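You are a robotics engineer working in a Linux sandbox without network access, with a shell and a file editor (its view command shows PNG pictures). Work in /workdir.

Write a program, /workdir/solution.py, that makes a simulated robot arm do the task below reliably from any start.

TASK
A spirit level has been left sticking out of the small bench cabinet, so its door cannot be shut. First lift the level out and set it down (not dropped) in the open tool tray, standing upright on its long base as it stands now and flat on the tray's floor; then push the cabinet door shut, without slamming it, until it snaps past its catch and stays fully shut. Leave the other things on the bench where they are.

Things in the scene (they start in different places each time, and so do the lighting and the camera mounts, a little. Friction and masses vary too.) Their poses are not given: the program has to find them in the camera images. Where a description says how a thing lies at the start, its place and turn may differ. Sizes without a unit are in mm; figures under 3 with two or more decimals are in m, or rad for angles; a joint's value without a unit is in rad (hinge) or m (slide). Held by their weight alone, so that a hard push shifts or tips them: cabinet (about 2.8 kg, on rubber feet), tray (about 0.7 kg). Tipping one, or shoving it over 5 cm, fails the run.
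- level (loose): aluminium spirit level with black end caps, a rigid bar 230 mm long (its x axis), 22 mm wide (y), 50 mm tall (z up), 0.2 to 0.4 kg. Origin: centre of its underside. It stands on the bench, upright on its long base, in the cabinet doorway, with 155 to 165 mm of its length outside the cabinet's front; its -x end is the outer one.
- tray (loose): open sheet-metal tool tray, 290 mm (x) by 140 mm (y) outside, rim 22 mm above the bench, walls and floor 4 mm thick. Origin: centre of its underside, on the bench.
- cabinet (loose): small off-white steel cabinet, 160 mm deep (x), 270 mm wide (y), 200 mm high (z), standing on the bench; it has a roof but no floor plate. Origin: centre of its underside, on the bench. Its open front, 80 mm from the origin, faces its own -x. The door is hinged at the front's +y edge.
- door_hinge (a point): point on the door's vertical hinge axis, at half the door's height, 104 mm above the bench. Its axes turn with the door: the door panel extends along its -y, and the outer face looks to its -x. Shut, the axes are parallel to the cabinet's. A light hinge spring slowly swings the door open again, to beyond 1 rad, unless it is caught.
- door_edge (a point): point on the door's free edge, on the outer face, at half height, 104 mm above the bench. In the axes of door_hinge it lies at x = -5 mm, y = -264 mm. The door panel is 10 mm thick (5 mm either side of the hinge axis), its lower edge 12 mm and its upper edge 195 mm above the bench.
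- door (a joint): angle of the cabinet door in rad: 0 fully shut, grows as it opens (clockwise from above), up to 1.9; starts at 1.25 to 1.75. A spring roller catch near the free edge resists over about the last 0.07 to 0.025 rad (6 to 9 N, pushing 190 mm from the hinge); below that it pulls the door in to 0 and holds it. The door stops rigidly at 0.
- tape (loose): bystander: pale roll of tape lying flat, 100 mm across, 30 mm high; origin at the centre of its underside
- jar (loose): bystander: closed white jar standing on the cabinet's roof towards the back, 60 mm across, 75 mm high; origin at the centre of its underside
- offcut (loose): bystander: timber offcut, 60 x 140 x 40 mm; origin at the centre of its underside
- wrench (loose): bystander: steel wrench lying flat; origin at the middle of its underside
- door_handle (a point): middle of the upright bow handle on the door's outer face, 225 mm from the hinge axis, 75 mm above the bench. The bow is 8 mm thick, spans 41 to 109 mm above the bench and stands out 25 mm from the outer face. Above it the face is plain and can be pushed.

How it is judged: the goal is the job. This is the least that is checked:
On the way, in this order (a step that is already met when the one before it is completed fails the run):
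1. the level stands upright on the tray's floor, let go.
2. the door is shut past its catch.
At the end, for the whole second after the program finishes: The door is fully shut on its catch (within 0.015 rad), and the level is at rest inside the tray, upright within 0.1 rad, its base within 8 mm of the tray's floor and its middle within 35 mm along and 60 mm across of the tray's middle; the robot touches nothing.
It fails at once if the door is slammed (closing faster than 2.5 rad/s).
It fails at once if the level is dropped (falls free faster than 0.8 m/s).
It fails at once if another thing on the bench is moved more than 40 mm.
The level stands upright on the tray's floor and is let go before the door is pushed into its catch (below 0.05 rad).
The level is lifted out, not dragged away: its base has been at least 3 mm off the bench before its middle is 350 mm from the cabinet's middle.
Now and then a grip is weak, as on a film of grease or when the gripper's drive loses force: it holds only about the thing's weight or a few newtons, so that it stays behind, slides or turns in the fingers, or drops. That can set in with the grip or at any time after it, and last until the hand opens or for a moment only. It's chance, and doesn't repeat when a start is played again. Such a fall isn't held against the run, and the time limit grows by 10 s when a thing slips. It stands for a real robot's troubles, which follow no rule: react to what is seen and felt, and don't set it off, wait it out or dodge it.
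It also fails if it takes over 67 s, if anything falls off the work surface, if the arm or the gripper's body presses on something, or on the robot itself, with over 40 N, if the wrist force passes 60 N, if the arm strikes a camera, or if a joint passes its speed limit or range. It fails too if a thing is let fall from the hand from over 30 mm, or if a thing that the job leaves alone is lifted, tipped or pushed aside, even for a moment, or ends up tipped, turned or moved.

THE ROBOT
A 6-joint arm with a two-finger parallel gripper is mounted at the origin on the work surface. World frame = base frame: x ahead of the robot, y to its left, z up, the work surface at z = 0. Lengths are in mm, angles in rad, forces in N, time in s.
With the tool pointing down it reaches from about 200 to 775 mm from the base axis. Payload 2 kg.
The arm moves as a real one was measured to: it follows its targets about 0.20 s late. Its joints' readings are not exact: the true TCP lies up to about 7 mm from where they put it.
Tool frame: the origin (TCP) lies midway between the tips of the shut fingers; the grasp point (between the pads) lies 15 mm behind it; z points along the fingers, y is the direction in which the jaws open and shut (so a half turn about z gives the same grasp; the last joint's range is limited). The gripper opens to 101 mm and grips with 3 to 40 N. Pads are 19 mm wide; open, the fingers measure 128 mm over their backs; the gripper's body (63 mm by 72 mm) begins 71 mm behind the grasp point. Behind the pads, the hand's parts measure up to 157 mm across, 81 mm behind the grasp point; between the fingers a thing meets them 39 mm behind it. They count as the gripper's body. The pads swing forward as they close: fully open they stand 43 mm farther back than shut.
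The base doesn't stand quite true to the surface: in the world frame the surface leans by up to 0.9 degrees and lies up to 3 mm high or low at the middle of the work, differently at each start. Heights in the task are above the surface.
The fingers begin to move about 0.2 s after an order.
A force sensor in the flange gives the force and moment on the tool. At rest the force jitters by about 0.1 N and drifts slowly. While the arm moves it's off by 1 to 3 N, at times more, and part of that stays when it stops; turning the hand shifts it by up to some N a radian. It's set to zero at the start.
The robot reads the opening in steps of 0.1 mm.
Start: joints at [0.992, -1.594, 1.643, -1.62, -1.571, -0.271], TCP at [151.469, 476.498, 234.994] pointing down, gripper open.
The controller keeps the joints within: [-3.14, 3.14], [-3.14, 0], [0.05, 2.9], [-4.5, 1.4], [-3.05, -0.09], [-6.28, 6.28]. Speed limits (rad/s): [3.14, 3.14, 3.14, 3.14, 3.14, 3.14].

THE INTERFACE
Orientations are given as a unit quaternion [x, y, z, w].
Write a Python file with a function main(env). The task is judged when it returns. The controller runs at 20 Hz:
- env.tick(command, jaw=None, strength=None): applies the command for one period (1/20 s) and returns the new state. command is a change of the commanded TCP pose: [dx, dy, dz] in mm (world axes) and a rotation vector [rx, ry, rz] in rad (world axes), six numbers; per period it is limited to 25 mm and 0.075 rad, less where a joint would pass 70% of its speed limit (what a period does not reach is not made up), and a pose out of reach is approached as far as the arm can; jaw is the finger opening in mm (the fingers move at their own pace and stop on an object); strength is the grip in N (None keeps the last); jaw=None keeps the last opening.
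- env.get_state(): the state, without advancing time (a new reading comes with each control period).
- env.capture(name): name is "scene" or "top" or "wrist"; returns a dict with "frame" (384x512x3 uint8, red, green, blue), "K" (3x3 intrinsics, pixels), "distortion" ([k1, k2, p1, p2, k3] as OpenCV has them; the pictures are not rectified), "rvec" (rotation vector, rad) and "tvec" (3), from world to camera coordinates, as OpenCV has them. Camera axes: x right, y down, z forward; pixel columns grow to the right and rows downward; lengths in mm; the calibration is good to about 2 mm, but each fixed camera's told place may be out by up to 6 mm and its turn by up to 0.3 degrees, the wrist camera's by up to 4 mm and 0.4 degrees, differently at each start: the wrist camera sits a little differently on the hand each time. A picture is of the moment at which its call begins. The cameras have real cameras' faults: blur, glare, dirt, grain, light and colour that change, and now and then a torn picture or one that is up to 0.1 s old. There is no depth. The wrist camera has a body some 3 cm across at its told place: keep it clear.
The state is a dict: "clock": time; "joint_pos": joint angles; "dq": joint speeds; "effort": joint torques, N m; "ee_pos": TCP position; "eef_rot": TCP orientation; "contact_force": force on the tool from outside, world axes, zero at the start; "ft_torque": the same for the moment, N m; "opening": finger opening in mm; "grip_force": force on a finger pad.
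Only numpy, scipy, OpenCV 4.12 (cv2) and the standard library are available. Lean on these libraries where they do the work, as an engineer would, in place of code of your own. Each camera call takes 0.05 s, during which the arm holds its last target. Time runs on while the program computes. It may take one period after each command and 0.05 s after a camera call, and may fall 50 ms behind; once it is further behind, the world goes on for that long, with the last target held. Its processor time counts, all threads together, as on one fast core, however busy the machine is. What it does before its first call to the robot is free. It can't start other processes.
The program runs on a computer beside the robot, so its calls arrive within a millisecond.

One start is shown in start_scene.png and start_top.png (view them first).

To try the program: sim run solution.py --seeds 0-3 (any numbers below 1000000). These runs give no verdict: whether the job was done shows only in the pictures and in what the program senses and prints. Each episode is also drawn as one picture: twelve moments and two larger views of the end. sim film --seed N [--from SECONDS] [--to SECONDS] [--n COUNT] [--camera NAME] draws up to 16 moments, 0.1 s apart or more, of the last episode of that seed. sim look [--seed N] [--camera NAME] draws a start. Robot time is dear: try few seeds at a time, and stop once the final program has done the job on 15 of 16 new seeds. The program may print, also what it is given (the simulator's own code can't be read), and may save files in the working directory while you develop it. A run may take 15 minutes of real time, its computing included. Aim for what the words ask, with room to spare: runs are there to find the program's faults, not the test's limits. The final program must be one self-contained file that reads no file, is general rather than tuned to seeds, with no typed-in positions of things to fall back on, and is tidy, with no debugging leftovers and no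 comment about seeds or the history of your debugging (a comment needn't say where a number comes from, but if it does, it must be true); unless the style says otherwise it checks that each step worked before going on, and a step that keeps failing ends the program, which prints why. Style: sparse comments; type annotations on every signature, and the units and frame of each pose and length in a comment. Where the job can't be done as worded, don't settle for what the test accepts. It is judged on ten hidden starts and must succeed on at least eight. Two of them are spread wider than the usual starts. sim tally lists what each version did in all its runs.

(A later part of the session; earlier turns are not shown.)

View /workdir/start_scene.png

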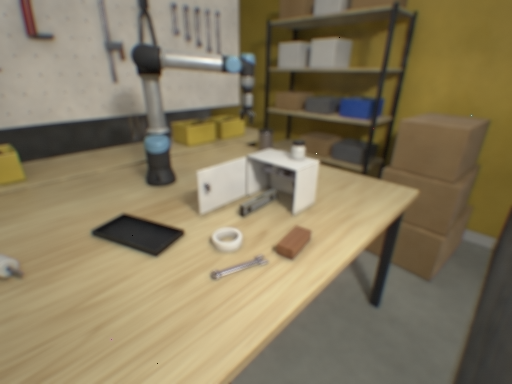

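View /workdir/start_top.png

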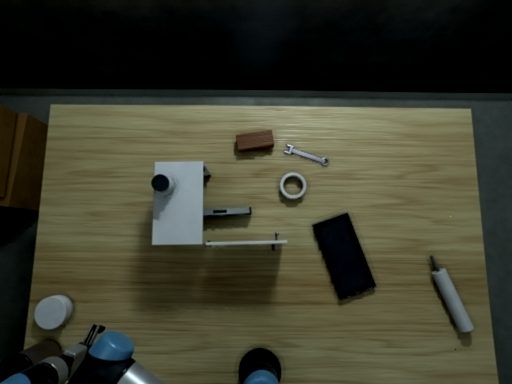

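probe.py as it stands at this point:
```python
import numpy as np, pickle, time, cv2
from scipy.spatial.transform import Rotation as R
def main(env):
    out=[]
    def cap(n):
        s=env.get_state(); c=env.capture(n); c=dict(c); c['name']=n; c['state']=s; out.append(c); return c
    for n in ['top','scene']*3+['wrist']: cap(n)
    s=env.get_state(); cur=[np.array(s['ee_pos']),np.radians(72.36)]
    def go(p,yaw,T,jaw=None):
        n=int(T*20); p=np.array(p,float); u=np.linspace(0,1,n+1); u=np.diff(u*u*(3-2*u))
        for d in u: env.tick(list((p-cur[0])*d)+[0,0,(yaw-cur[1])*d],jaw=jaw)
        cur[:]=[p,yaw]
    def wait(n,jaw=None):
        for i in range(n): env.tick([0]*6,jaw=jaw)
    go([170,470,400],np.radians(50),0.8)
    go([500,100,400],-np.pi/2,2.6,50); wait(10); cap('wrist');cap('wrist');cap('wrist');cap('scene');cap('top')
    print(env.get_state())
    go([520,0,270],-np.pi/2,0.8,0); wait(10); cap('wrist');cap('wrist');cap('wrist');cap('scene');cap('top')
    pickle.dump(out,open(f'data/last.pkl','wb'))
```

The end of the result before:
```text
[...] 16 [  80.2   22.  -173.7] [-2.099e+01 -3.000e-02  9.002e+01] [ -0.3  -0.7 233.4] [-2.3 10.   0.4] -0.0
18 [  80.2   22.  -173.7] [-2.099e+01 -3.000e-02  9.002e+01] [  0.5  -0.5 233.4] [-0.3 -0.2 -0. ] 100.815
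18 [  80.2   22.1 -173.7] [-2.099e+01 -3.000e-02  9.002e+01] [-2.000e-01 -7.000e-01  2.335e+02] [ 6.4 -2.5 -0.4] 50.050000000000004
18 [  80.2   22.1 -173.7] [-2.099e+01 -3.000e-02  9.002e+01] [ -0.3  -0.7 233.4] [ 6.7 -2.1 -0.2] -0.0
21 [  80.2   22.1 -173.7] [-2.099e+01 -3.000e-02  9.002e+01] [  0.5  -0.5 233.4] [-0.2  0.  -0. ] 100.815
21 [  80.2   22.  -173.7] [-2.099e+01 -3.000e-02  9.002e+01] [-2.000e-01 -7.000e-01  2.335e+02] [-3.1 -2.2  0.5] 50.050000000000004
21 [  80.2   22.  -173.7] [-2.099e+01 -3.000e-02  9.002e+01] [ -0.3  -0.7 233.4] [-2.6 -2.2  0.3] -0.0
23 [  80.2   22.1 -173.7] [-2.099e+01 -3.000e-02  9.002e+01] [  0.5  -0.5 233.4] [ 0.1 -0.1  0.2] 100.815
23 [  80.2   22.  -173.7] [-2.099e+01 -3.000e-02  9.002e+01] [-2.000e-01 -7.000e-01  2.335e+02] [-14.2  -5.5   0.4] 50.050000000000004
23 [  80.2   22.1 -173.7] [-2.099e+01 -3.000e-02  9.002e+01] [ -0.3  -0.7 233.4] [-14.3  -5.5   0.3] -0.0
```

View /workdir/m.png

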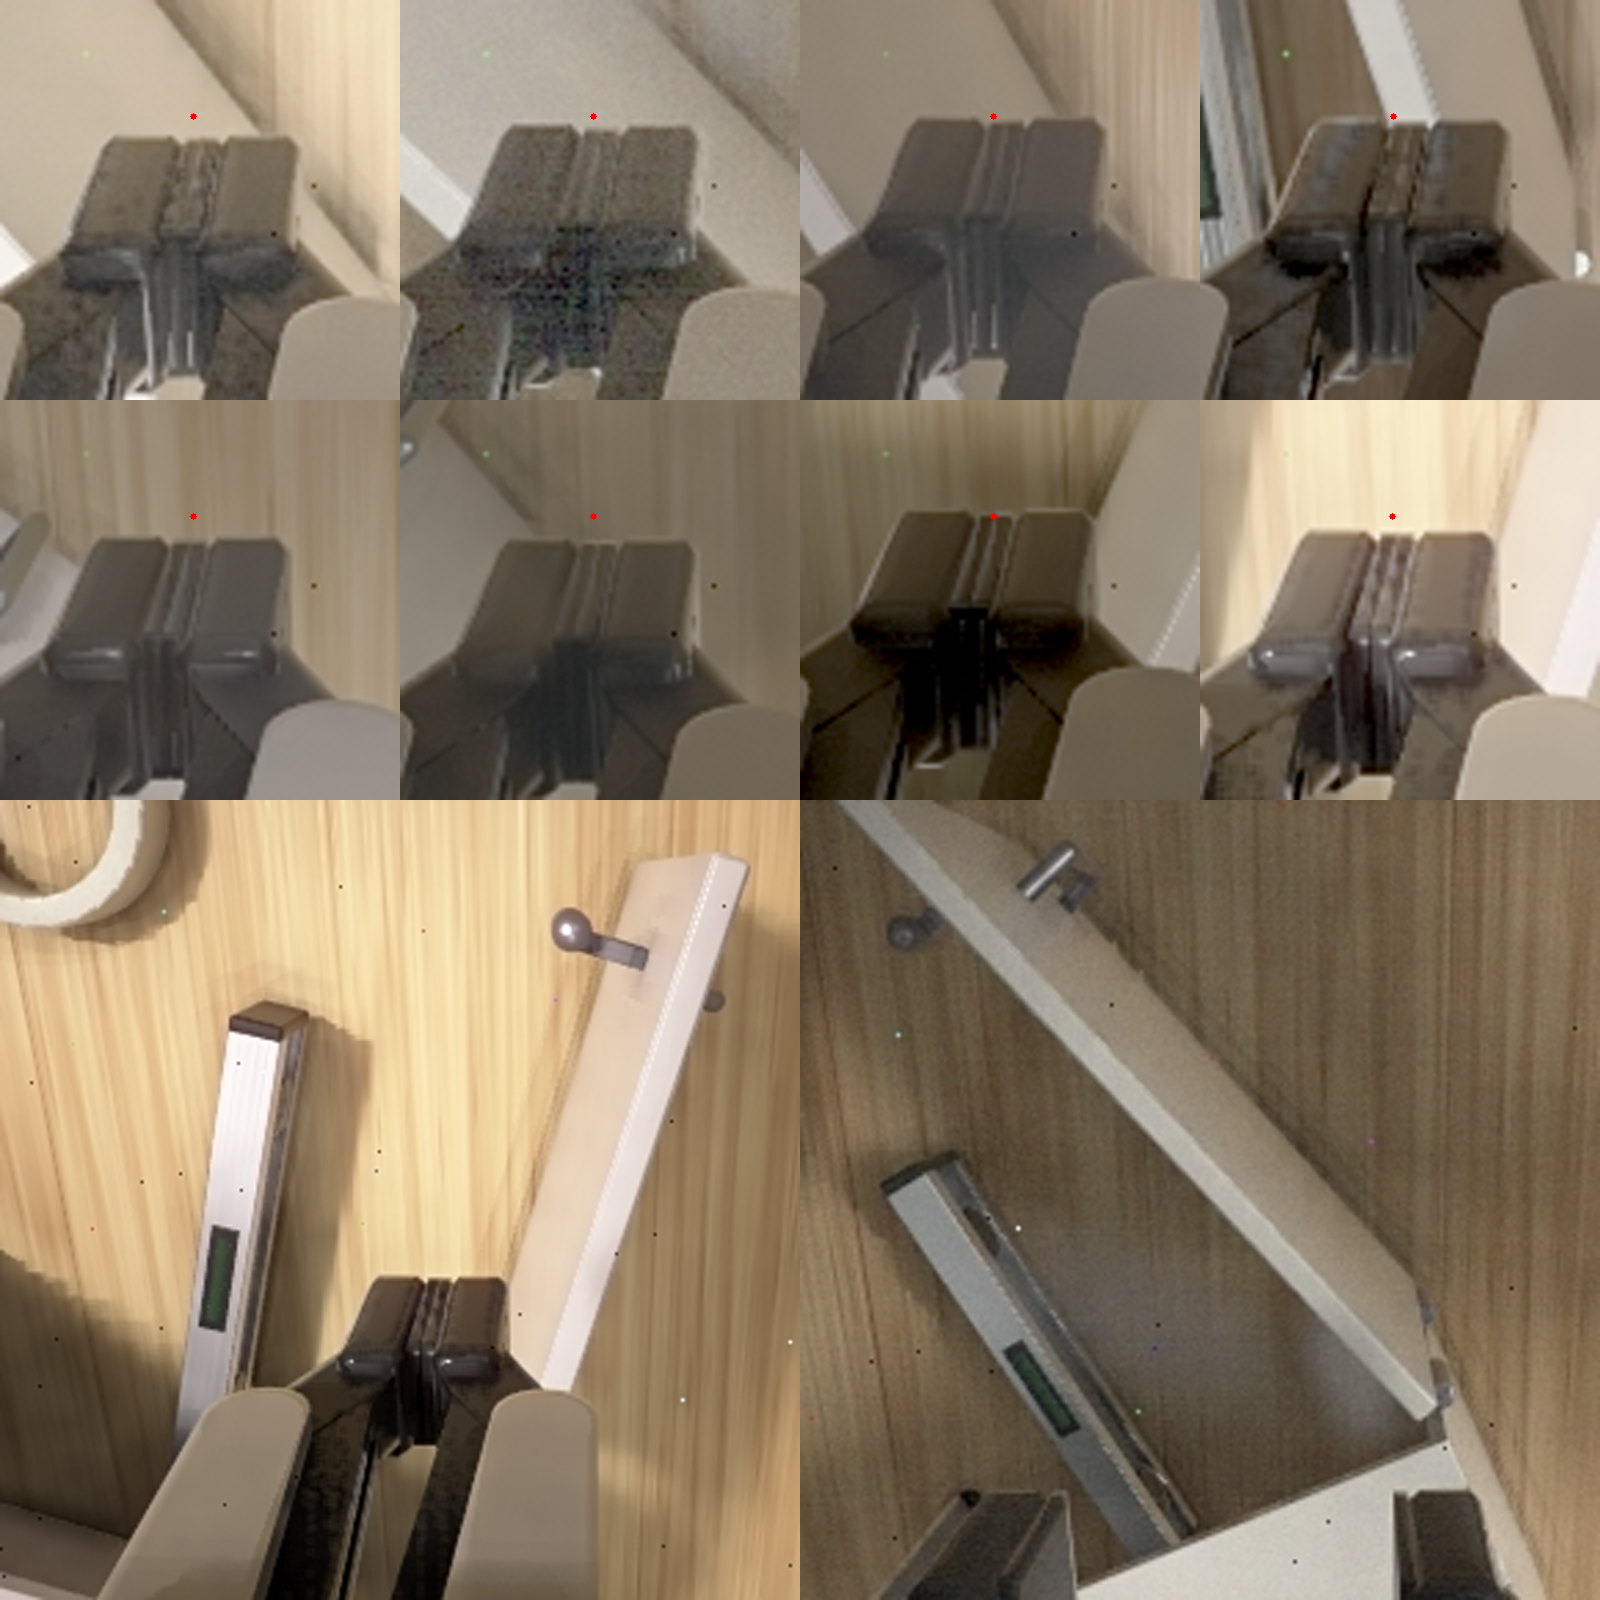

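```bash
cd /workdir; cat > t1.py <<'E'
import cv2,numpy as np,pickle
np.set_printoptions(precision=1,suppress=True)
L=lambda s:pickle.load(open(f'data/a{s}.pkl','rb'))
def ray(c,uv):
    Rm=cv2.Rodrigues(c['rvec'])[0];p=-Rm.T@c['tvec'];n=cv2.undistortPoints(np.array([[uv]],float),c['K'],c['distortion']).ravel();d=Rm.T@[*n,1];return p,d/np.linalg.norm(d)
def bp(c,uv,z):
    p,d=ray(c,uv);return p+d*(z-p[2])/d[2]
def tri(*a):
    A=0;b=0
    for c,uv in a:
        p,d=ray(c,uv);M=np.eye(3)-np.outer(d,d);A=A+M;b=b+M@p
    return np.linalg.solve(A,b)
c=L(23)[12];f=lambda x,y:(60+x*290/800-.5,30+(y-800)*290/800-.5)
P=[bp(c,f(*q),50) for q in [(212,1225),(239,1229),(224,1332),(198,1329),(230,1018),(279,1028),(228,1031),(277,1042)]]
n=np.linalg.norm
print('vial',n(P[0]-P[1]),n(P[1]-P[2]),'w',n(P[4]-P[5]),'cap',n(P[4]-P[6]),'half',n(np.mean(P[:4],0)-np.mean(P[4:6],0)))
d=L(13)
print('tip',bp(c,f(733,858),195),[bp(c,f(572,930),z) for z in (100,120,140,160)],[bp(c,f(645,958),z) for z in (100,120,140,160)],bp(c,f(560,1360),195))
c=L(6)[7];f=lambda x,y:(90+(x-800)*.3-.5,(y-800)*.3-.5)
a,b=bp(c,f(1447,1441),200),bp(c,f(1080,1588),200);ey=(a-b)/n(a-b);ex=np.cross(ey,[0,0,1])
for q,z in [((1428,1413),195),((1443,1392),185),((860,810),195),((1445,1434),200)]:
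    p=bp(c,f(*q),z)-a;print(p@ex-80,p@ey+135)
E
python3 t1.py
```

```text
vial 11.932740936962444 51.991011072000845 w 20.123712136354452 cap 5.419986334884332 half 117.26449982289189
tip [453.3 -85.8 195. ] [array([490. , -64.7, 100. ]), array([490.5, -65.6, 120. ]), array([491. , -66.5, 140. ]), array([491.4, -67.4, 160. ])] [array([464.7, -55.4, 100. ]), array([466.6, -56.9, 120. ]), array([468.6, -58.3, 140. ]), array([470.5, -59.7, 160. ])] [494.7  50.8 195. ]
-90.3958211030139 132.4461589813089
-92.08240507140786 139.45166260802813
-331.181620634115 51.19475066728458
-82.68019344813422 135.3386563972902
```

```bash
cd /workdir; cat > vision.py <<'E'
"""Lift the spirit level out of the cabinet into the tray, then push the cabinet door shut.

Lengths are in mm, angles in rad, forces in N and times in s. The world frame is the robot's base frame.
A "place" is [x mm, y mm, z mm, yaw rad] of a thing's origin in the world frame; the cabinet's place has the
door angle (rad) as a fifth number.
"""
from __future__ import annotations

import itertools
from typing import Any, Callable, Sequence

import cv2
import numpy as np
from numpy.typing import ArrayLike
from scipy.interpolate import BPoly
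from scipy.spatial.transform import Rotation

Array = np.ndarray
Score = Callable[[Array], Array]

HINGE = np.array([-89.0, 135.0, 0.0])  # mm, cabinet frame
DOOR_WIDTH = 264.0  # mm, along the door frame's -y
# Pixels of the wrist picture that the open hand covers.
HAND_OUTLINE = np.array([(0, 290), (50, 234), (104, 234), (110, 300), (318, 300), (320, 234), (372, 234),
                         (408, 296), (482, 316), (482, 384), (0, 384)])


class Failure(Exception):
    """A step could not be done; the message says why."""


# ---------------------------------------------------------------- geometry and search

def to_world(places: ArrayLike, points: ArrayLike) -> Array:
    """Points (..., 3) in mm, a thing's frame -> mm, world frame, for one place or each of (N, 4) places."""
    places, points = np.asarray(places, np.float32), np.asarray(points, np.float32)
    x, y, z, yaw = (places[..., i].reshape(places.shape[:-1] + (1,) * (points.ndim - 1)) for i in range(4))
    c, s = np.cos(yaw), np.sin(yaw)
    px, py, pz = np.moveaxis(points, -1, 0)
    return np.stack([x + c * px - s * py, y + s * px + c * py, z + pz], -1)


def to_local(place: Array, points: ArrayLike) -> Array:
    """Points (..., 3) in mm, world frame -> mm, frame of the thing at the place."""
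    return (np.asarray(points) - place[:3]) @ Rotation.from_euler("z", place[3]).as_matrix()


def door_place(cabinets: Array) -> Array:
    """Place of the door frame: on the bench below the hinge, the panel along its -y."""
    return np.concatenate([to_world(cabinets, HINGE), cabinets[..., 3:4] - cabinets[..., 4:5]], -1)


def nearest_turn(angle: float, reference: float, period: float = 2 * np.pi) -> float:
    return angle - period * round((angle - reference) / period)


def grid(*axes: ArrayLike) -> Array:
    return np.stack(np.meshgrid(*axes, indexing="ij"), -1).reshape(-1, len(axes))


def span(half: float, step: float) -> Array:
    return np.linspace(-half, half, 2 * round(half / step) + 1)


def peaks(score: Score, guesses: Array, count: int, apart: ArrayLike) -> Array:
    """The best guesses that differ from each other by more than `apart` in some number."""
    values = np.concatenate([score(part) for part in np.array_split(guesses, len(guesses) // 2000 + 1)])
    rest, best = guesses[np.argsort(-values)[:60 * count]], []
    while len(rest) and len(best) < count:
        best.append(rest[0])
        rest = rest[(np.abs(rest - rest[0]) > apart).any(1)]
    return np.array(best)


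def climb(score: Score, start: Array, spread: ArrayLike, rounds: int = 8, size: int = 200) -> Array:
    """Maximise the score near the start by the cross-entropy method."""
    rng = np.random.default_rng(0)
    best, steps = start, rng.normal(size=(size, len(start))) * spread
    for _ in range(rounds):
        trials = np.vstack([best, best + steps])
        elite = trials[np.argsort(-score(trials))[:size // 8]]
        best = elite[0]
        steps = rng.normal(size=(size, len(elite))) @ (elite - elite.mean(0)) * 1.1 / np.sqrt(len(elite))
    return best


# ---------------------------------------------------------------- vision

class View:
    """An undistorted picture with maps of its edges by direction, for scoring models against."""

    BINS = 16

    def __init__(self, shots: Sequence[dict[str, Any]], wrist: bool) -> None:
        shot = shots[-1]
        intrinsics = np.asarray(shot["K"], float)
        turn, shift = Rotation.from_rotvec(shot["rvec"]).as_matrix(), np.asarray(shot["tvec"], float)
        self.origin = -turn.T @ shift  # mm, world frame
        self.matrix = (intrinsics @ np.column_stack([turn, shift])).astype(np.float32)
        frame = np.median([s["frame"] for s in shots], 0).astype(np.float32)
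        self.rows, self.cols = frame.shape[:2]
        valid = np.ones((self.rows, self.cols), np.uint8)
        if wrist:
            cv2.fillPoly(valid, [HAND_OUTLINE], 0)
        frame, valid = (cv2.undistort(a, intrinsics, np.asarray(shot["distortion"], float)) for a in (frame, valid))
        self.valid = cv2.erode(valid, np.ones((7, 7), np.uint8), borderValue=0).astype(np.float32)
        red, green, blue = cv2.split(np.log(cv2.GaussianBlur(frame, (0, 0), 0.7) + 12))
        self.light = (red + green + blue) / 3
        self.warmth = cv2.GaussianBlur(red - blue, (0, 0), 0.7)
        channels = (self.light, 1.5 * self.warmth)
        gx, gy = (np.array([cv2.Sobel(c, -1, dx, 1 - dx, scale=1 / 8) for c in channels]) for dx in (1, 0))
        xx, xy, yy = (gx * gx).sum(0), (gx * gy).sum(0), (gy * gy).sum(0)
        angles = (np.arange(self.BINS, dtype=np.float32) * np.pi / self.BINS)[:, None, None]
        c, s = np.cos(angles), np.sin(angles)
        across = np.sqrt(np.abs(s * s * xx - 2 * s * c * xy + c * c * yy))
        edge = np.maximum(across - np.roll(across, self.BINS // 2, 0), 0)
        texture = cv2.GaussianBlur(np.sqrt(xx + yy), (0, 0), 4)
        self.maps = {0: (edge / (edge + texture + 0.015)) ** 2 * self.valid}

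    def project(self, points: Array) -> Array:
        """Points (..., 3) in mm, world frame -> pixels."""
        image = points.reshape(-1, 3) @ self.matrix[:, :3].T + self.matrix[:, 3]
        return (image[:, :2] / np.maximum(image[:, 2:], 1)).reshape(*points.shape[:-1], 2)

    def edges(self, lines: Array, slack: int, samples: int = 10) -> Array:
        """Edge strength (N, S) along lines (N, S, 2, 3) in mm, world frame, to within `slack` pixels."""
        if slack not in self.maps:
            disc = cv2.getStructuringElement(cv2.MORPH_ELLIPSE, (2 * slack + 1,) * 2)
            self.maps[slack] = np.array([cv2.GaussianBlur(cv2.dilate(m, disc), (0, 0), 0.7 * slack)
                                         for m in self.maps[0]])
        ends = self.project(lines)
        start, run = ends[:, :, 0], ends[:, :, 1] - ends[:, :, 0]
        layer = np.rint(np.arctan2(run[..., 1:], run[..., :1]) * (self.BINS / np.pi)) % self.BINS
        along = (np.arange(samples, dtype=np.float32) + 0.5) / samples
        u = start[..., :1] + run[..., :1] * along
        v = np.clip(start[..., 1:] + run[..., 1:] * along, 0, self.rows - 1) + layer * self.rows
        values = cv2.remap(self.maps[slack].reshape(-1, self.cols), u.reshape(len(u), -1), v.reshape(len(v), -1),
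                           cv2.INTER_LINEAR)
        return values.reshape(u.shape).mean(-1)

    def darker(self, dark: Array, bright: Array) -> Array:
        """How surely (-1 to 1) points (N, P, 3) in mm, world frame, look darker than their partners."""
        pixels = self.project(dark), self.project(bright)
        low, high = (cv2.remap(self.light, p, None, cv2.INTER_LINEAR) for p in pixels)
        seen = np.minimum(*(cv2.remap(self.valid, p, None, cv2.INTER_NEAREST) for p in pixels))
        return (np.tanh(2.5 * (high - low)) * seen).mean(-1)


def outline(x0: float, x1: float, y0: float, y1: float, z: float) -> Array:
    """The -x, +y, +x and -y sides (4, 2, 3) of a level rectangle; mm, in a thing's frame."""
    corners = np.array([(x0, y0, z), (x0, y1, z), (x1, y1, z), (x1, y0, z)], float)
    return np.stack([corners, np.roll(corners, -1, 0)], 1)


# Models: mm, each in its own thing's frame.
ROOF = outline(-80, 80, -135, 135, 200)
FOOT = outline(-80, 80, -135, 135, 4)
POSTS = np.stack([ROOF[:, 0], FOOT[:, 0]], 1)
DOOR_LINES = np.vstack([outline(-5, 5, -DOOR_WIDTH, -4, 195)[::2],
                        [[(0, -DOOR_WIDTH, 12), (0, -DOOR_WIDTH, 195)], [(0, -4, 12), (0, -DOOR_WIDTH, 12)]]])
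TRAY_RIM = outline(-145, 145, -70, 70, 22)
TRAY_RING = np.vstack([np.linspace(a, b, 7)[1:-1] for a, b in outline(-1, 1, -1, 1, 1)])
LEVEL_LINES = np.vstack([outline(-115, 115, -11, 11, 50), outline(-26, 26, -6, 6, 50),
                         outline(-109.5, 109.5, -10, 10, 50)[::2]])
LEVEL_WEIGHTS = np.array([0.5, 2, 0.5, 2, 1, 1, 1, 1, 0.5, 0.5]) / 10
VIAL = grid([-20, -12, -4, 4, 12, 20], [-2.5, 2.5], [50])
BESIDE_VIAL = grid([-33, -48, -70, 70, 48, 33], [-4, 4], [50])
CAPS, BESIDE_CAPS = grid([-112.5, 112.5], [-5, 0, 5], [50]), grid([-103, 103], [-5, 0, 5], [50])


def body_score(view: View, cabinets: Array, slack: int) -> Array:
    feet = to_world(cabinets, FOOT)
    run, sight = feet[:, :, 1] - feet[:, :, 0], view.origin - feet[:, :, 0]
    facing = run[..., 0] * sight[..., 1] > run[..., 1] * sight[..., 0]
    posts = view.edges(to_world(cabinets, POSTS), slack, 6) * (facing | np.roll(facing, 1, 1))
    walls = view.edges(feet[:, 1:], slack, 6) * facing[:, 1:]
    return view.edges(to_world(cabinets, ROOF), slack, 14).sum(1) + 0.4 * (posts.sum(1) + walls.sum(1))


def door_score(view: View, cabinets: Array, slack: int) -> Array:
    return view.edges(to_world(door_place(cabinets), DOOR_LINES), slack, 14) @ [1, 1, 0.4, 0.4]


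def cabinet_score(views: Sequence[View], slack: int) -> Score:
    return lambda places: sum(body_score(v, places, slack) + door_score(v, places, slack) for v in views) / len(views)


def tray_score(views: Sequence[View], slack: int) -> Score:
    def score(places: Array) -> Array:
        inside, outside = (to_world(places, TRAY_RING * [145 + d, 70 + d, 22]) for d in (-2 - 3 * slack, 12))
        rim = to_world(places, TRAY_RIM)
        return sum(v.edges(rim, slack, 8).mean(1) + 0.5 * v.darker(inside, outside) for v in views) / len(views)
    return score


def level_score(views: Sequence[View], slack: int) -> Score:
    def score(places: Array) -> Array:
        lines, *marks = (to_world(places, m) for m in (LEVEL_LINES, VIAL, BESIDE_VIAL, CAPS, BESIDE_CAPS))
        return sum(v.edges(lines, slack, 8) @ LEVEL_WEIGHTS + 0.3 * v.darker(*marks[:2]) + 0.1 * v.darker(*marks[2:])
                   for v in views) / len(views)
    return score


def bench_places() -> Array:
    """Places all over the bench within the arm's reach, up to a half turn."""
    places = grid(np.arange(150, 820, 12), span(744, 12), [0], np.arange(0, np.pi, np.pi / 32))
    radius = np.hypot(places[:, 0], places[:, 1])
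    return places[(radius > 250) & (radius < 850)]


def spot_cabinets(top: View, scene: View) -> Array:
    """Likely places of the cabinet in the fixed cameras' views, best first."""
    roofs = peaks(lambda p: np.sqrt(top.edges(to_world(p, ROOF), 2, 8) + 0.02).sum(1), bench_places(), 250,
                  [15, 15, 1, 0.12])
    guesses = np.array([[*roof[:3], roof[3] + flip, door]
                        for roof, flip, door in itertools.product(roofs, (0, -np.pi), np.arange(1.1, 1.91, 0.05))])
    apart = [30, 30, 1, 0.25, 9]
    rough, fine = cabinet_score([top, scene], 2), cabinet_score([top, scene], 1)
    fits = [climb(fine, guess, [6, 6, 0, 0.04, 0.06], 6, 160) for guess in peaks(rough, guesses, 8, apart)]
    return peaks(fine, np.array(fits), 3, apart)


def spot_trays(top: View, scene: View) -> Array:
    """Likely places of the tray in the fixed cameras' views, best first."""
    apart, fine = [40, 40, 1, 0.4], tray_score([top, top, scene], 1)
    fits = [climb(fine, guess, [6, 6, 0, 0.04], 5, 120)
            for guess in peaks(tray_score([top], 3), bench_places()[::3], 6, apart)]
    return peaks(fine, np.array(fits), 2, apart)


def fit_cabinet(view: View, guess: Array) -> tuple[Array, float]:
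    """The cabinet's place near the guess, and its score."""
    guesses = guess + grid(span(21, 7), span(21, 7), [0], span(0.08, 0.04), span(0.16, 0.04))
    fine = cabinet_score([view], 0)
    fits = [climb(fine, climb(cabinet_score([view], 2), start, [4, 4, 3, 0.02, 0.03], 5), [1.5, 1.5, 2, 0.007, 0.01])
            for start in peaks(cabinet_score([view], 4), guesses, 3, [10, 10, 1, 0.06, 0.06])]
    return best_of(fine, fits)


def fit_tray(view: View, guess: Array) -> tuple[Array, float]:
    """The tray's place near the guess, and its score."""
    guesses = guess + grid(span(30, 5), span(30, 5), [0], span(0.12, 0.03))
    fine = tray_score([view], 1)
    return best_of(fine, [climb(fine, start, [3, 3, 0, 0.02])
                          for start in peaks(tray_score([view], 2), guesses, 2, [7, 7, 1, 0.05])])


def fit_level(views: Sequence[View], guesses: Array) -> tuple[Array, float]:
    """The place of the upright level near one of the guesses, and its score."""
    fine = level_score(views, 0)
    return best_of(fine, [climb(fine, start, [2, 2, 0, 0.02])
                          for start in peaks(level_score(views, 2), guesses, 4, [6, 6, 1, 0.1])])


def best_of(score: Score, fits: Sequence[Array]) -> tuple[Array, float]:
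    values = score(np.array(fits))
    return fits[int(values.argmax())], float(values.max())


def places_near(place: Array, offsets: Array) -> Array:
    """Places at offsets [x mm, y mm, z mm, yaw rad] given in the frame of the thing at the place."""
    return np.column_stack([to_world(place, offsets[:, :3]), place[3] + offsets[:, 3]])
E
cat > tv.py <<'E'
import pickle,time,sys
from vision import *
np.set_printoptions(precision=2,suppress=True,linewidth=200)
def draw(shots,v,items,sc=1):
    c=shots[-1];im=cv2.undistort(c['frame'][...,::-1].copy(),c['K'],c['distortion'])
    for pl,m in items:
        for a,b in v.project(to_world(pl,m)): cv2.line(im,tuple((a*16).astype(int).tolist()),tuple((b*16).astype(int).tolist()),(0,0,255),1,cv2.LINE_AA,4)
    return im
if __name__=='__main__':
  rows=[]
  for s in [0,6,9,13,16,18,21,23]:
    d=pickle.load(open(f'data/a{s}.pkl','rb'));t=time.process_time()
    top,sc=View(d[0:6:2],False),View(d[1:6:2],False);t1=time.process_time()
    C=spot_cabinets(top,sc);t2=time.process_time();T=spot_trays(top,sc);t3=time.process_time()
    print(s,C[0],cabinet_score([top,sc],1)(C),T[0],tray_score([top,sc],1)(T),np.diff([t,t1,t2,t3]))
    w=View(d[7:10],True);c,v=fit_cabinet(w,C[0]);t4=time.process_time()
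    l,lv=fit_level([w],places_near(c,grid(-125+span(12,4),span(90,3),[0],span(.3,.04))))
    print('   ',c,v,to_local(c,l[:3]),l[3]-c[3],lv,t4-t3,time.process_time()-t4)
    it=lambda c:[(c,ROOF),(c,POSTS),(door_place(c),DOOR_LINES),(T[0],TRAY_RIM)]
    rows.append(np.hstack([draw(d[:1],top,it(C[0])),draw(d[7:8],w,it(c)+[(l,LEVEL_LINES)])]))
  cv2.imwrite('m.png',np.vstack([np.hstack(rows[i:i+2]) for i in range(0,8,2)]))
E
OMP_NUM_THREADS=1 OPENBLAS_NUM_THREADS=1 python3 tv.py
```

View /workdir/m.png

```text
0 [564.98 306.02   0.     2.04   1.42] [2.29 1.86 1.6 ] [ 500.76 -301.31    0.      0.3 ] [0.77 0.36] [0.12 0.37 0.15]
    [567.66 308.92  -2.36   2.03   1.41] 1.2404572221450507 [-128.21  -14.4    -0.  ] 0.02674758190659654 0.5517932742481264 0.12219510699999991 0.039089745000000065
6 [536.42 288.67   0.     1.99   1.21] [2.4  1.87 1.38] [ 445.88 -337.97    0.      2.98] [0.68 0.68] [0.11 0.36 0.14]
    [538.54 299.99 -21.94   2.01   1.27] 1.456051080673933 [-131.44  -49.2    -0.  ] 0.05476047203904377 0.5172077747902222 0.09721942800000005 0.039954717000000084
9 [602.99 316.27   0.     1.75   1.27] [2.34 1.97 1.64] [ 519.49 -298.62    0.      2.84] [0.85 0.54] [0.07 0.36 0.14]
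    [601.18 314.31  -7.41   1.75   1.27] 1.2370447237044573 [-131.18  -25.46    0.  ] 0.07588060787189854 0.5410188883543015 0.09550118699999999 0.03899884399999998
13 [635.88 216.24   0.     1.55   1.29] [2.54 2.04 1.41] [ 448.16 -353.45    0.      2.74] [0.73 0.39] [0.07 0.36 0.14]
    [630.94 208.52   5.93   1.56   1.27] 1.8849739018827676 [-120.78   19.71   -0.  ] 0.07453211240118685 0.609085301682353 0.09805050799999959 0.04086407400000036
16 [478.94 403.88   0.     2.34   1.48] [2.49 2.   1.52] [ 484.95 -242.11    0.      3.  ] [0.69 0.69] [0.07 0.35 0.14]
    [484.7  413.17 -22.     2.39   1.56] 1.0349463380873203 [-125.13  -45.07   -0.  ] 0.015052694589728244 0.48697766941040754 0.09386938599999972 0.040050214999999945
18 [566.55 366.52   0.     1.98   1.31] [2.41 1.93 1.39] [ 552.63 -381.7     0.      0.34] [0.59 0.45] [0.07 0.37 0.15]
    [567.68 363.16   8.38   1.94   1.31] 1.443098747730255 [-121.85  -36.28    0.  ] 0.12107325451532236 0.4820408839965239 0.10395064999999981 0.04245427599999996
21 [683.25 204.6    0.     1.33   1.74] [2.41 1.9  1.41] [ 413.54 -347.44    0.      2.83] [0.78 0.64] [0.07 0.34 0.12]
    [681.04 197.04   1.91   1.36   1.74] 1.811183675378561 [-122.38   -2.95    0.  ] 0.03687619549532917 0.6384492768731433 0.08705758400000008 0.0376019749999994
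23 [682.72 200.83   0.     1.19   1.49] [2.51 1.93 1.5 ] [ 548.37 -310.04    0.      0.15] [0.8  0.72] [0.06 0.32 0.12]
    [687.77 215.   -23.85   1.24   1.52] 1.5004299610853196 [-131.8    -9.51    0.  ] 0.07869935269010964 0.6153820926129072 0.09114602599999966 0.038759913999999895
```

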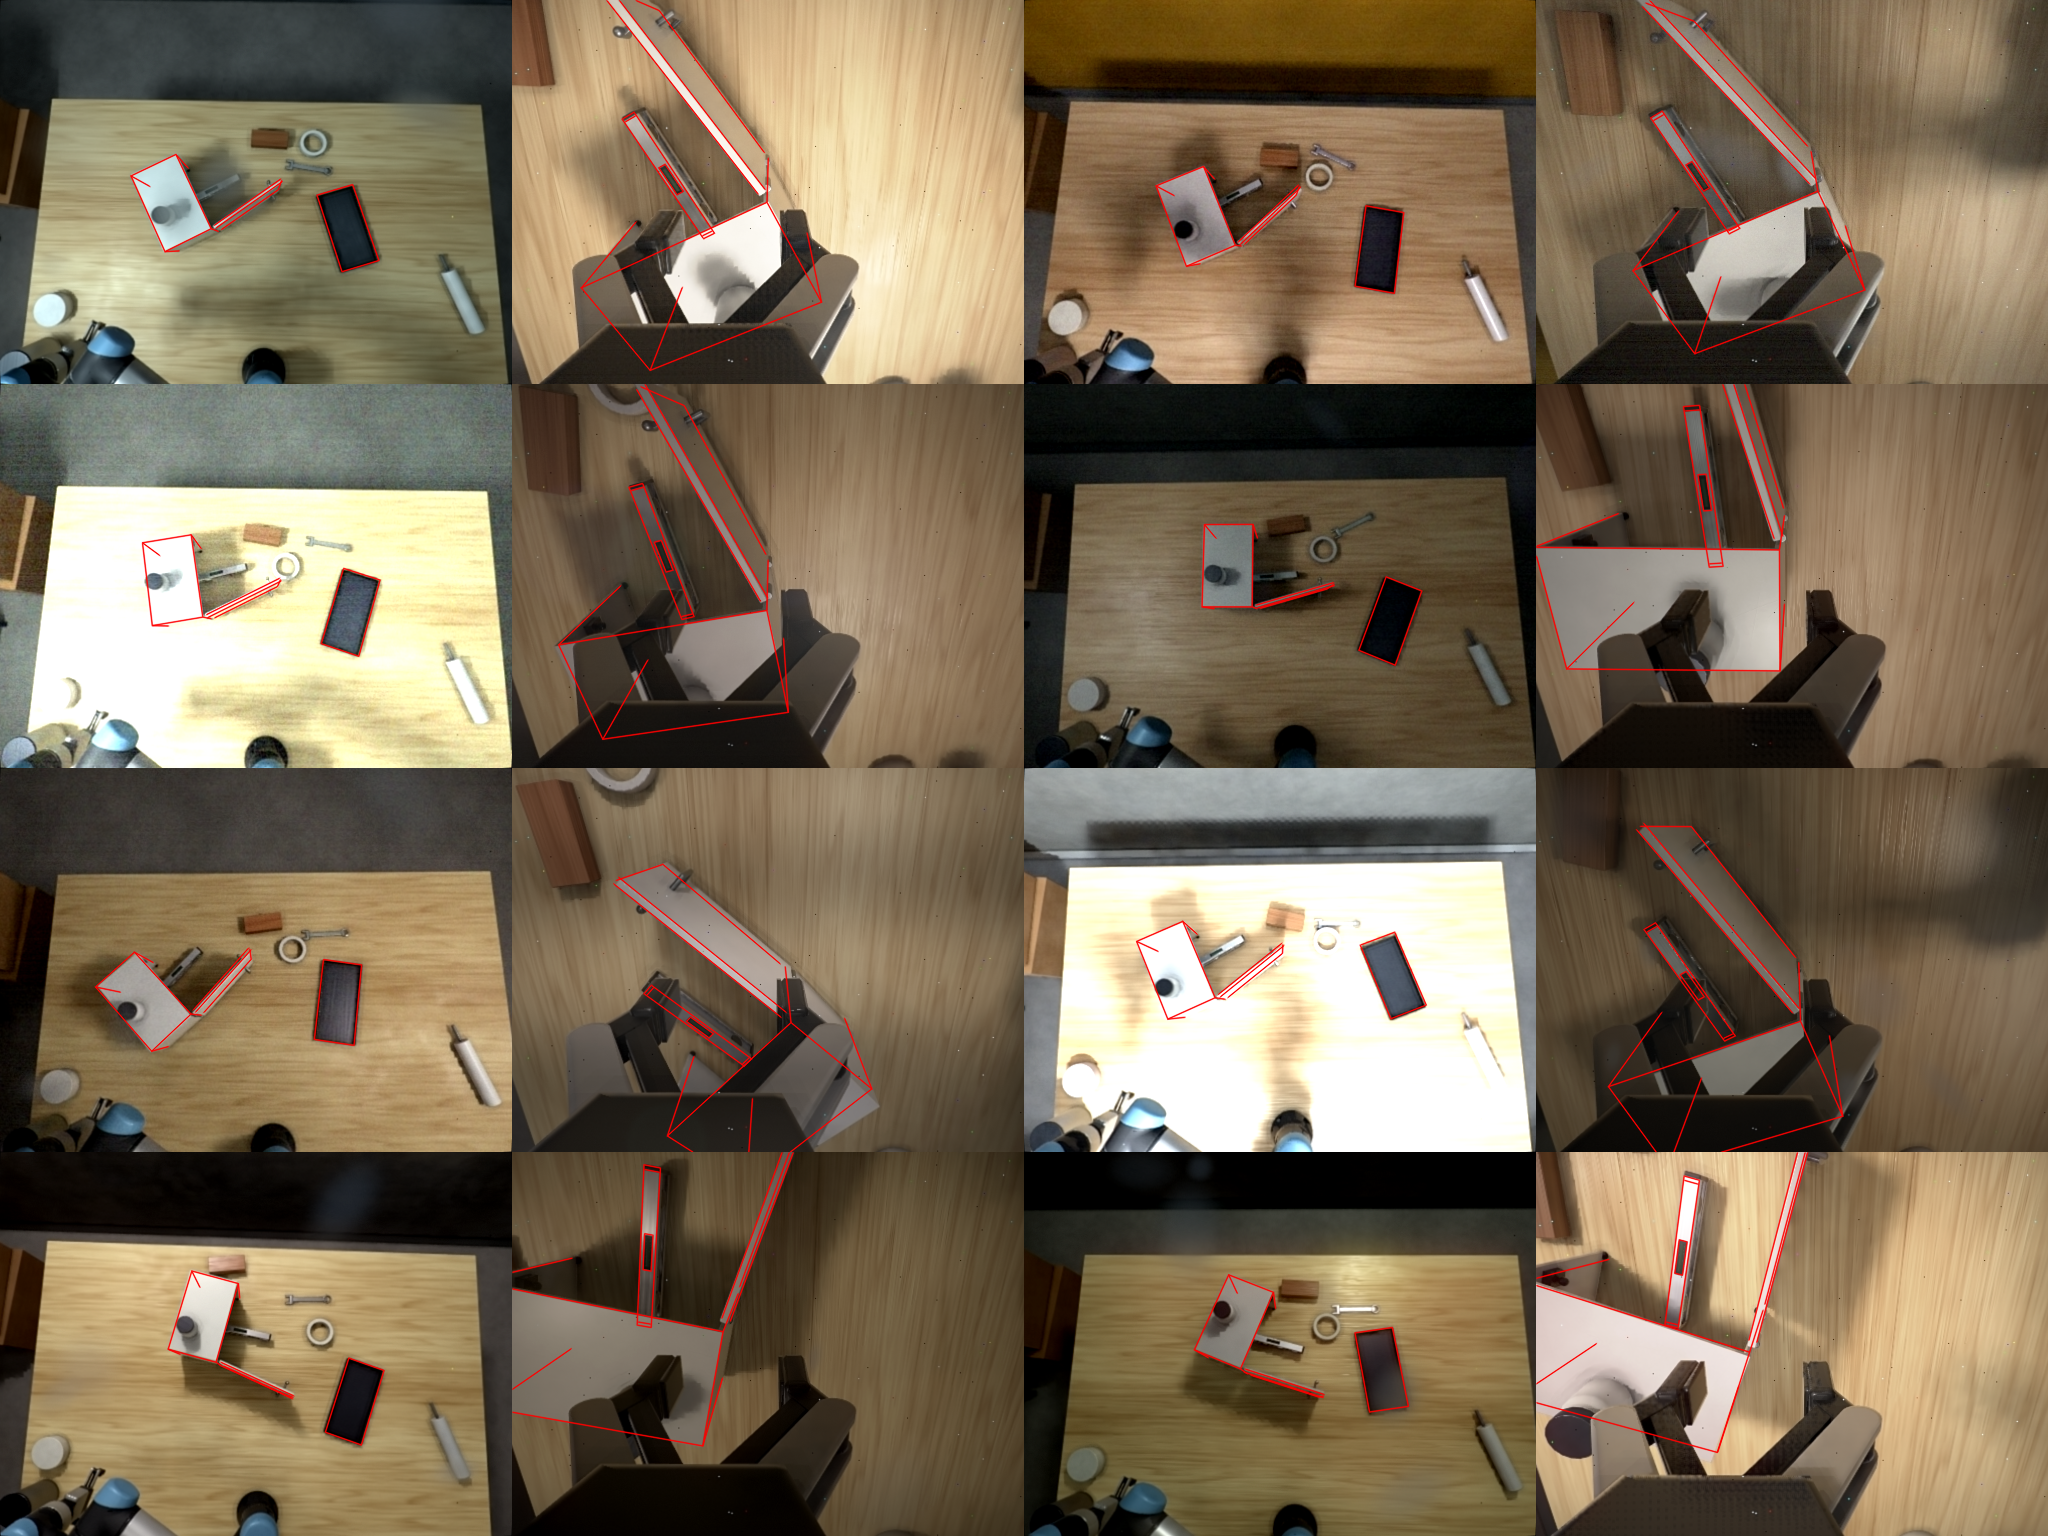

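```bash
cd /workdir; python3 - <<'E'
s=open('vision.py').read()
s=s.replace('''def fit_cabinet(view: View, guess''','''def fit_cabinet(views: Sequence[View], guess''').replace("cabinet_score([view],","cabinet_score(views,")
s=s.replace('''door angle (rad) as a fifth number.
''','''door angle (rad) as a fifth number, the level's its slope (rad, +x end up). A hand "pose" is the TCP's [x, y, z]
(mm, world frame), the heading of the tool's x axis (rad, world frame) and the hand's lean towards it (rad).
''')
s=s.replace('''        lines, *marks = (to_world(places, m) for m''','''        lines, *marks = (level_points(places, m) for m''')
s=s.replace('''def nearest_turn(''','''def level_points(levels: Array, points: Array) -> Array:
    """Points (..., 3) in mm, level frame -> mm, world frame, for each of (N, 5) places of the level."""
    x, y, z, yaw, slope = levels.astype(np.float32).T.reshape((5, -1) + (1,) * (points.ndim - 1))
    px, py, pz = np.moveaxis(points.astype(np.float32), -1, 0)
    px, pz = np.cos(slope) * px - np.sin(slope) * pz, np.sin(slope) * px + np.cos(slope) * pz
    return np.stack([x + np.cos(yaw) * px - np.sin(yaw) * py, y + np.sin(yaw) * px + np.cos(yaw) * py, z + pz], -1)


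def nearest_turn(''')
s=s.replace('''guesses: Array) -> tuple[Array, float]:
    """The place of the upright''','''guesses: Array, spread: ArrayLike) -> tuple[Array, float]:
    """The place of the upright''').replace("start, [2, 2, 0, 0.02])","start, spread)")
s=s.replace('''    """Places at offsets [x mm, y mm, z mm, yaw rad] given in the frame of the thing at the place."""
    return np.column_stack([to_world(place, offsets[:, :3]), place[3] + offsets[:, 3]])''','''    """Places of the level at offsets [x mm, y mm, z mm, yaw rad] in the frame of the thing at the place."""
    return np.column_stack([to_world(place, offsets[:, :3]), place[3] + offsets[:, 3], np.zeros(len(offsets))])''')
s=s.replace('''    fine = tray_score([view], 1)
    return best_of(fine, [climb(fine, start, [3, 3, 0, 0.02])''','''    fine = tray_score([view], 0)
    return best_of(fine, [climb(fine, start, [3, 3, 3, 0.02])''')
open('vision.py','w').write(s)
E
cat > motion.py <<'E'


# ---------------------------------------------------------------- arm

PERIOD = 0.05  # s
OPEN, AJAR = 101.0, 46.0  # mm between the pads
GRIP = 35.0  # N
LEAN = 0.19  # rad; keeps the hand clear of the roof while it holds the level's middle
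HOLD = np.array([15 * np.sin(LEAN), 0, 27 - 15 * np.cos(LEAN)])  # TCP in mm, level frame
CARRY = 52.0  # mm from the bench to the carried level's base
OVER_DOOR, OVER_JAR = 245.0, 330.0  # mm from the bench to the TCP
PUSH_RADIUS = 222.0  # mm from the hinge axis
PUSH_LEAN = 0.26  # rad


def hand_turn(pose: Array) -> Rotation:
    return Rotation.from_euler("ZYX", [pose[3], pose[4], np.pi])


class Arm:
    """Moves the hand along smooth paths and keeps its commanded pose."""

    def __init__(self, env: Any) -> None:
        self.env = env
        self.state = env.get_state()
        self.turn = Rotation.from_quat(self.state["eef_rot"])
        self.pose = np.array([*self.state["ee_pos"], *self.turn.as_euler("ZYX")[:2]])
        self.zero = np.zeros(3)

    @property
    def position(self) -> Array:
        """Measured TCP; mm, world frame."""
        return np.asarray(self.state["ee_pos"])

    @property
    def force(self) -> Array:
        """Force on the tool since the last tare; N, world frame."""
        return np.asarray(self.state["contact_force"]) - self.zero

    def step(self, pose: Array, jaw: float | None = None) -> None:
        turn = hand_turn(pose)
        command = np.concatenate([pose[:3] - self.pose[:3], (turn * self.turn.inv()).as_rotvec()])
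        self.state = self.env.tick(command.tolist(), jaw=jaw, strength=GRIP)
        self.pose, self.turn = np.array(pose, float), turn

    def path(self, controls: Sequence[Array], speed: float) -> Array:
        """One pose per period on the Bezier curve from here by the control poses, at up to `speed` mm/s."""
        poses = BPoly(np.array([self.pose, *controls])[:, None], [0, 1])(np.linspace(0, 1, 100))
        steps = np.diff(poses, axis=0)
        lengths = np.linalg.norm(steps[:, :3], axis=1)
        times = np.r_[0, np.cumsum(np.hypot(lengths / speed, np.linalg.norm(steps[:, 3:], axis=1) / 1.4) + 1e-9)]
        ramp = np.hanning(14 if speed > 100 else 8)[1:-1]
        rates = np.convolve(np.ones(int(np.ceil(times[-1] / PERIOD))), ramp)
        moments = np.cumsum(rates) / rates.sum() * times[-1]
        return np.column_stack([np.interp(moments, times, column) for column in poses.T])

    def move(self, *controls: Array, speed: float = 420, jaw: float | None = None, limit: float = np.inf) -> bool:
        """Follow a path; halts and returns False if the force passes the limit."""
        for pose in self.path(controls, speed):
            self.step(pose, jaw)
            if np.linalg.norm(self.force) > limit:
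                self.halt()
                return False
        return True

    def halt(self) -> None:
        """Take back the lead that the target has over the lagging arm."""
        goal = np.r_[self.position, self.pose[3:]]
        for pose in np.linspace(self.pose, goal, int(np.linalg.norm(goal - self.pose) / 20) + 2)[1:]:
            self.step(pose)

    def at_height(self, z: float) -> Array:
        """The present pose with the TCP at z mm, world frame."""
        return np.r_[self.pose[:2], z, self.pose[3:]]

    def settle(self) -> None:
        for tick in range(20):
            self.step(self.pose)
            if tick >= 3 and np.abs(self.state["dq"]).max() < 0.006:
                break

    def tare(self) -> None:
        readings = []
        for _ in range(4):
            self.step(self.pose)
            readings.append(self.state["contact_force"])
        self.zero = np.mean(readings, 0)

    def set_jaw(self, opening: float) -> None:
        for tick in range(50):
            before = self.state["opening"]
            self.step(self.pose, opening)
            if tick >= 7 and abs(self.state["opening"] - before) < 0.15:
                break

    def look(self, camera: str = "wrist") -> View:
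        if camera == "wrist":
            self.settle()
        return View([self.env.capture(camera) for _ in range(3)], camera == "wrist")


def pose_at(place: Array, point: ArrayLike, lean: float = 0.0) -> Array:
    """Hand pose with the TCP at a point (mm, the thing's frame) and the wrist camera towards the thing's -x."""
    return np.array([*to_world(place, point), place[3] - np.pi, lean], float)


def viewpoint(place: Array, point: ArrayLike, lean: float = 0.0) -> Array:
    """As pose_at, but drawn in to where the raised arm reaches."""
    pose = pose_at(place, point, lean)
    radius = np.hypot(*pose[:2])  # mm from the base axis
    pose[:2] *= np.clip(radius, 300, 715) / radius
    return pose


# ---------------------------------------------------------------- the job

def plan_carry(start: Array, cabinet: Array, tray: Array) -> Array:
    """Control places (5, 4) of a Bezier path for the level: out of the cabinet, round the door, to the tray."""
    # Discs [x, y, radius] in mm that cover the level, hand and camera (level frame), the door and the cabinet.
    load = np.vstack([grid(span(104, 26), [0], [15]), grid([-25], [-14, 14], [42]), [[-60, 0, 40], [-110, 22, 20]]])
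    door = np.vstack([grid([0], np.linspace(-DOOR_WIDTH, 0, 12), [6]), [[28, -230, 8], [-26, -225, 5]]])
    walls = np.vstack([grid(span(80, 40), [-135, 135], [5]), grid([80], span(90, 45), [5])])
    fixed = np.vstack([to_world(door_place(cabinet), door), to_world(cabinet, walls)])[:, :2] @ [1, 1j]
    radii = (load[:, 2:] + np.r_[door[:, 2], walls[:, 2]]).astype(np.float32)
    roof = to_world(cabinet, grid([-80], span(135, 27), [0]))[:, :2] @ [1, 1j]
    basis = BPoly(np.eye(5)[:, None], [0, 1])(np.linspace(0, 1, 28))

    def controls(trials: Array, goal: Array) -> Array:
        """A trial is three [x mm, y mm, yaw rad] in the world frame and the end's y in mm, tray frame."""
        places = np.tile(np.linspace(start[:4], goal, 5), (len(trials), 1, 1))
        places[:, 1:4, [0, 1, 3]] = trials[:, :9].reshape(-1, 3, 3)
        places[:, 4, :3] = to_world(tray, np.outer(np.clip(trials[:, 9], -20, 20), [0, 1, 0]))
        return places

    def gaps(paths: Array) -> Array:
        discs = (to_world(paths, load)[..., :2] @ [1, 1j]).astype(np.complex64)
        low = (np.abs(discs[..., None] - fixed.astype(np.complex64)) - radii).min((-1, -2))
        return np.minimum(low, (np.abs(discs[..., -4:, None] - roof) - load[-4:, 2:]).min((-1, -2)))

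    def merit(trials: Array, goal: Array) -> Array:
        paths = basis @ controls(trials, goal)
        steps = np.linalg.norm(np.diff(paths, axis=1) * [1, 1, 1, 120], axis=2)
        radius = np.hypot(paths[..., 0], paths[..., 1])
        crowding = np.maximum(38 - gaps(paths), 0) ** 2 + (radius - np.clip(radius, 300, 780)) ** 2
        return -np.sqrt(steps.shape[1] * (steps ** 2).sum(1)) - crowding.sum(1) - 0.3 * trials[:, 9] ** 2

    plans = []
    beyond = to_world(door_place(cabinet), [[90, -DOOR_WIDTH - 60, 0], [60, -DOOR_WIDTH - 160, 0]])
    yaw = nearest_turn(tray[3], start[3], np.pi)
    for end_yaw in (yaw, yaw - np.copysign(np.pi, yaw - start[3])):
        goal = np.r_[tray[:3], end_yaw]
        direct = np.r_[np.linspace(start[:4], goal, 5)[1:4, [0, 1, 3]].ravel(), 0]
        around = np.r_[beyond[0, :2], start[3], beyond[1, :2], direct[5:]]
        guess, _ = best_of(lambda trials: merit(trials, goal), [direct, around])
        best = climb(lambda trials: merit(trials, goal), guess, [60, 60, 0.4] * 3 + [8], 16, 160)
        places = controls(best[None], goal)
        if gaps(basis @ places)[0, 2:].min() > 10:
            plans.append((merit(best[None], goal)[0], places[0]))
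    if not plans:
        raise Failure("there is no clear way for the level round the door to the tray")
    return max(plans, key=lambda plan: plan[0])[1]


def survey(arm: Arm) -> tuple[Array, Array, Array]:
    """Places of the cabinet, the level and the tray."""
    top, scene = arm.look("top"), arm.look("scene")
    cabinets, trays = spot_cabinets(top, scene), spot_trays(top, scene)
    for guess in cabinets:
        guess[3] = nearest_turn(guess[3], np.pi)
        arm.move(arm.at_height(OVER_JAR + 80), viewpoint(guess, [-175, 10, OVER_JAR]))
        views = [arm.look()]
        arm.move(viewpoint(guess, [-195, -130, OVER_JAR]))
        views.append(arm.look())
        cabinet, cabinet_match = fit_cabinet(views, guess)
        doorway = grid(span(12, 4) - 125, span(90, 3), span(6, 6), span(0.32, 0.04))
        level, level_match = fit_level(views, places_near(cabinet, doorway), [2, 2, 3, 0.02, 0])
        print("DBG cab", guess, cabinet, cabinet_match, "level", level, level_match, to_local(cabinet, level[:3]))
        if cabinet_match > 1.0 and level_match > 0.35:
            break
    else:
        raise Failure("the cabinet with the level in its doorway was not found")
    for guess in trays:
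        arm.move(viewpoint(np.r_[guess[:3], cabinet[3]], [0, -22, OVER_JAR - 40]))
        tray, match = fit_tray(arm.look(), guess)
        print("DBG tray", guess, tray, match)
        if match > 0.4:
            return cabinet, level, tray
    raise Failure("the tray was not found")


def move_level(arm: Arm, cabinet: Array, level: Array, tray: Array) -> None:
    arm.move(pose_at(level, HOLD + [-35, 0, 230], LEAN))
    level, match = fit_level([arm.look()], places_near(level, grid(span(9, 3), span(9, 3), [0], span(0.04, 0.02))), [2, 2, 0, 0.02, 0])
    print("DBG level", level, match)
    route = plan_carry(level, cabinet, tray)
    print("DBG route", route.ravel(), arm.state["clock"])
    arm.set_jaw(AJAR)
    arm.tare()
    if not (arm.move(pose_at(level, HOLD + [-8, 0, 55], LEAN), speed=250, limit=12)
            and arm.move(pose_at(level, HOLD, LEAN), speed=70, limit=8)):
        raise Failure("blocked")
    arm.settle()
    arm.set_jaw(0)
    arm.look()
    arm.move(arm.at_height(arm.pose[2] + CARRY), speed=90)
    arm.look()
    arm.move(*(pose_at(p, HOLD + [0, 0, CARRY], LEAN) for p in route[1:]), speed=250)
    arm.look()
    arm.move(arm.at_height(arm.pose[2] - CARRY + 14), speed=90)
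    arm.settle()
    arm.tare()
    for _ in range(80):
        arm.step(arm.at_height(arm.pose[2] - 0.35))
        if arm.force[2] > 3:
            break
    arm.halt()
    print("DBG touch", arm.position[2] - HOLD[2] - 4 - tray[2])
    arm.settle()
    arm.set_jaw(AJAR)
    arm.move(arm.at_height(OVER_DOOR))
    arm.set_jaw(OPEN)
    level, match = fit_level([arm.look()], places_near(route[-1], grid(span(9, 3), span(9, 3), [4], span(0.04, 0.02))), [2, 2, 0, 0.02, 0])
    print("DBG placed", to_local(tray, level[:3]), match)


def push_pose(cabinet: Array, angle: float, gap: float = 0.0) -> Array:
    """Hand pose with the shut fingers `gap` mm off the door's outer face, above the handle."""
    fingers = 9.5 * abs(np.cos(angle)) + 14 * abs(np.sin(angle))  # mm from the TCP to the side that touches
    height = np.interp(angle, [0.15, 0.8], [145, 170])  # mm above the bench
    tip = to_world(door_place(np.r_[cabinet[:4], angle]), [-5 - fingers - gap, -PUSH_RADIUS, height])
    return np.array([*tip, cabinet[3] - np.pi, PUSH_LEAN])


def shut_door(arm: Arm, cabinet: Array) -> None:
    arm.move(viewpoint(cabinet, [-175, 10, OVER_JAR]))
    c, m = fit_cabinet([arm.look()], cabinet)
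    print("DBG door", c, m)
    start = push_pose(cabinet, c[4], 30)
    arm.move(np.r_[start[:2], OVER_DOOR, start[3:]], jaw=0)
    arm.settle()
    arm.tare()
    if not arm.move(start, speed=150, limit=10):
        raise Failure("blocked")
    angles = np.linspace(c[4] + 30 / PUSH_RADIUS, 0.13, 2)
    rates = np.convolve(np.ones(int((angles[0] - angles[1]) / 0.55 / PERIOD)), np.hanning(22))
    for a in angles[0] + np.cumsum(rates) / rates.sum() * (angles[1] - angles[0]):
        arm.step(push_pose(cabinet, a))
    arm.settle()
    arm.tare()
    inward = np.array([np.cos(cabinet[3]), np.sin(cabinet[3]), 0])
    for a in np.arange(0.13, -0.015, -0.0022):
        arm.step(push_pose(cabinet, a))
        print("DBG push %.4f %.4f %.1f" % (a, (push_pose(cabinet, 0)[:3] - arm.position) @ inward / PUSH_RADIUS, -arm.force @ inward), end=" | ")
        if -arm.force @ inward > 10:
            break
    arm.halt()
    arm.move(push_pose(cabinet, 0, 70), viewpoint(cabinet, [-150, -22, 300]))
    arm.set_jaw(OPEN)
    print("\nDBG end", fit_cabinet([arm.look()], np.r_[cabinet[:4], 0]))


def main(env: Any) -> None:
    arm = Arm(env)
    try:
        cabinet, level, tray = survey(arm)
        move_level(arm, cabinet, level, tray)
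        shut_door(arm, cabinet)
    except Failure as failure:
        print(f"Stopped: {failure}.")
    else:
        print("The level is in the tray and the door is shut.")
E
cat > wrap.py <<'E'

import pickle,time
np.set_printoptions(precision=3,suppress=True,linewidth=250)
_main=main
class _Env:
    def __init__(s,e): s.e=e;s.log=[];s.shots=[]
    def get_state(s): return s.e.get_state()
    def tick(s,c,jaw=None,strength=None):
        st=s.e.tick(c,jaw=jaw,strength=strength);s.log.append((c,jaw,st));return st
    def capture(s,n):
        c=s.e.capture(n);s.shots.append(dict(c,name=n,state=s.e.get_state()));return c
def main(env):
    e=_Env(env)
    try:_main(e)
    finally: pickle.dump((e.log,e.shots),open('data/last.pkl','wb'))
E
cat > run.sh <<'E'
cat vision.py motion.py wrap.py > dev.py
for s in "$@"; do sim run dev.py --seeds $s; mv data/last.pkl data/r$s.pkl; done
E
bash run.sh 0
```

```text
seed 0: stopped at 5.84 s: the program stopped with an error, or used up its computing time (5.84 s, 0.74 s of it while the program computed)
  peaks (forces smoothed over 0.04 s; joint_speed as a share of its limit): {'wrist_N': 1.03, 'joint_speed': 0.24}
  printed:
    Traceback (most recent call last):
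      File "/workdir/dev.py", line 556, in main
        try:_main(e)
            ~~~~~^^^
      File "/workdir/dev.py", line 536, in main
        cabinet, level, tray = survey(arm)
                               ~~~~~~^^^^^
      File "/workdir/dev.py", line 447, in survey
        level, level_match = fit_level(views, places_near(cabinet, doorway), [2, 2, 3, 0.02, 0])
                             ~~~~~~~~~^^^^^^^^^^^^^^^^^^^^^^^^^^^^^^^^^^^^^^^^^^^^^^^^^^^^^^^^^^
      File "/workdir/dev.py", line 261, in fit_level
        for start in peaks(level_score(views, 2), guesses, 4, [6, 6, 1, 0.1])])
                     ~~~~~^^^^^^^^^^^^^^^^^^^^^^^^^^^^^^^^^^^^^^^^^^^^^^^^^^^
      File "/workdir/dev.py", line 80, in peaks
        rest = rest[(np.abs(rest - rest[0]) > apart).any(1)]
                     ^^^^^^^^^^^^^^^^^^^^^^^^^^^^^^
    ValueError: operands could not be broadcast together with shapes (240,5) (4,) 
seed 0 drawn, picture: /workdir/pics/film_10_0.png
1 run
```

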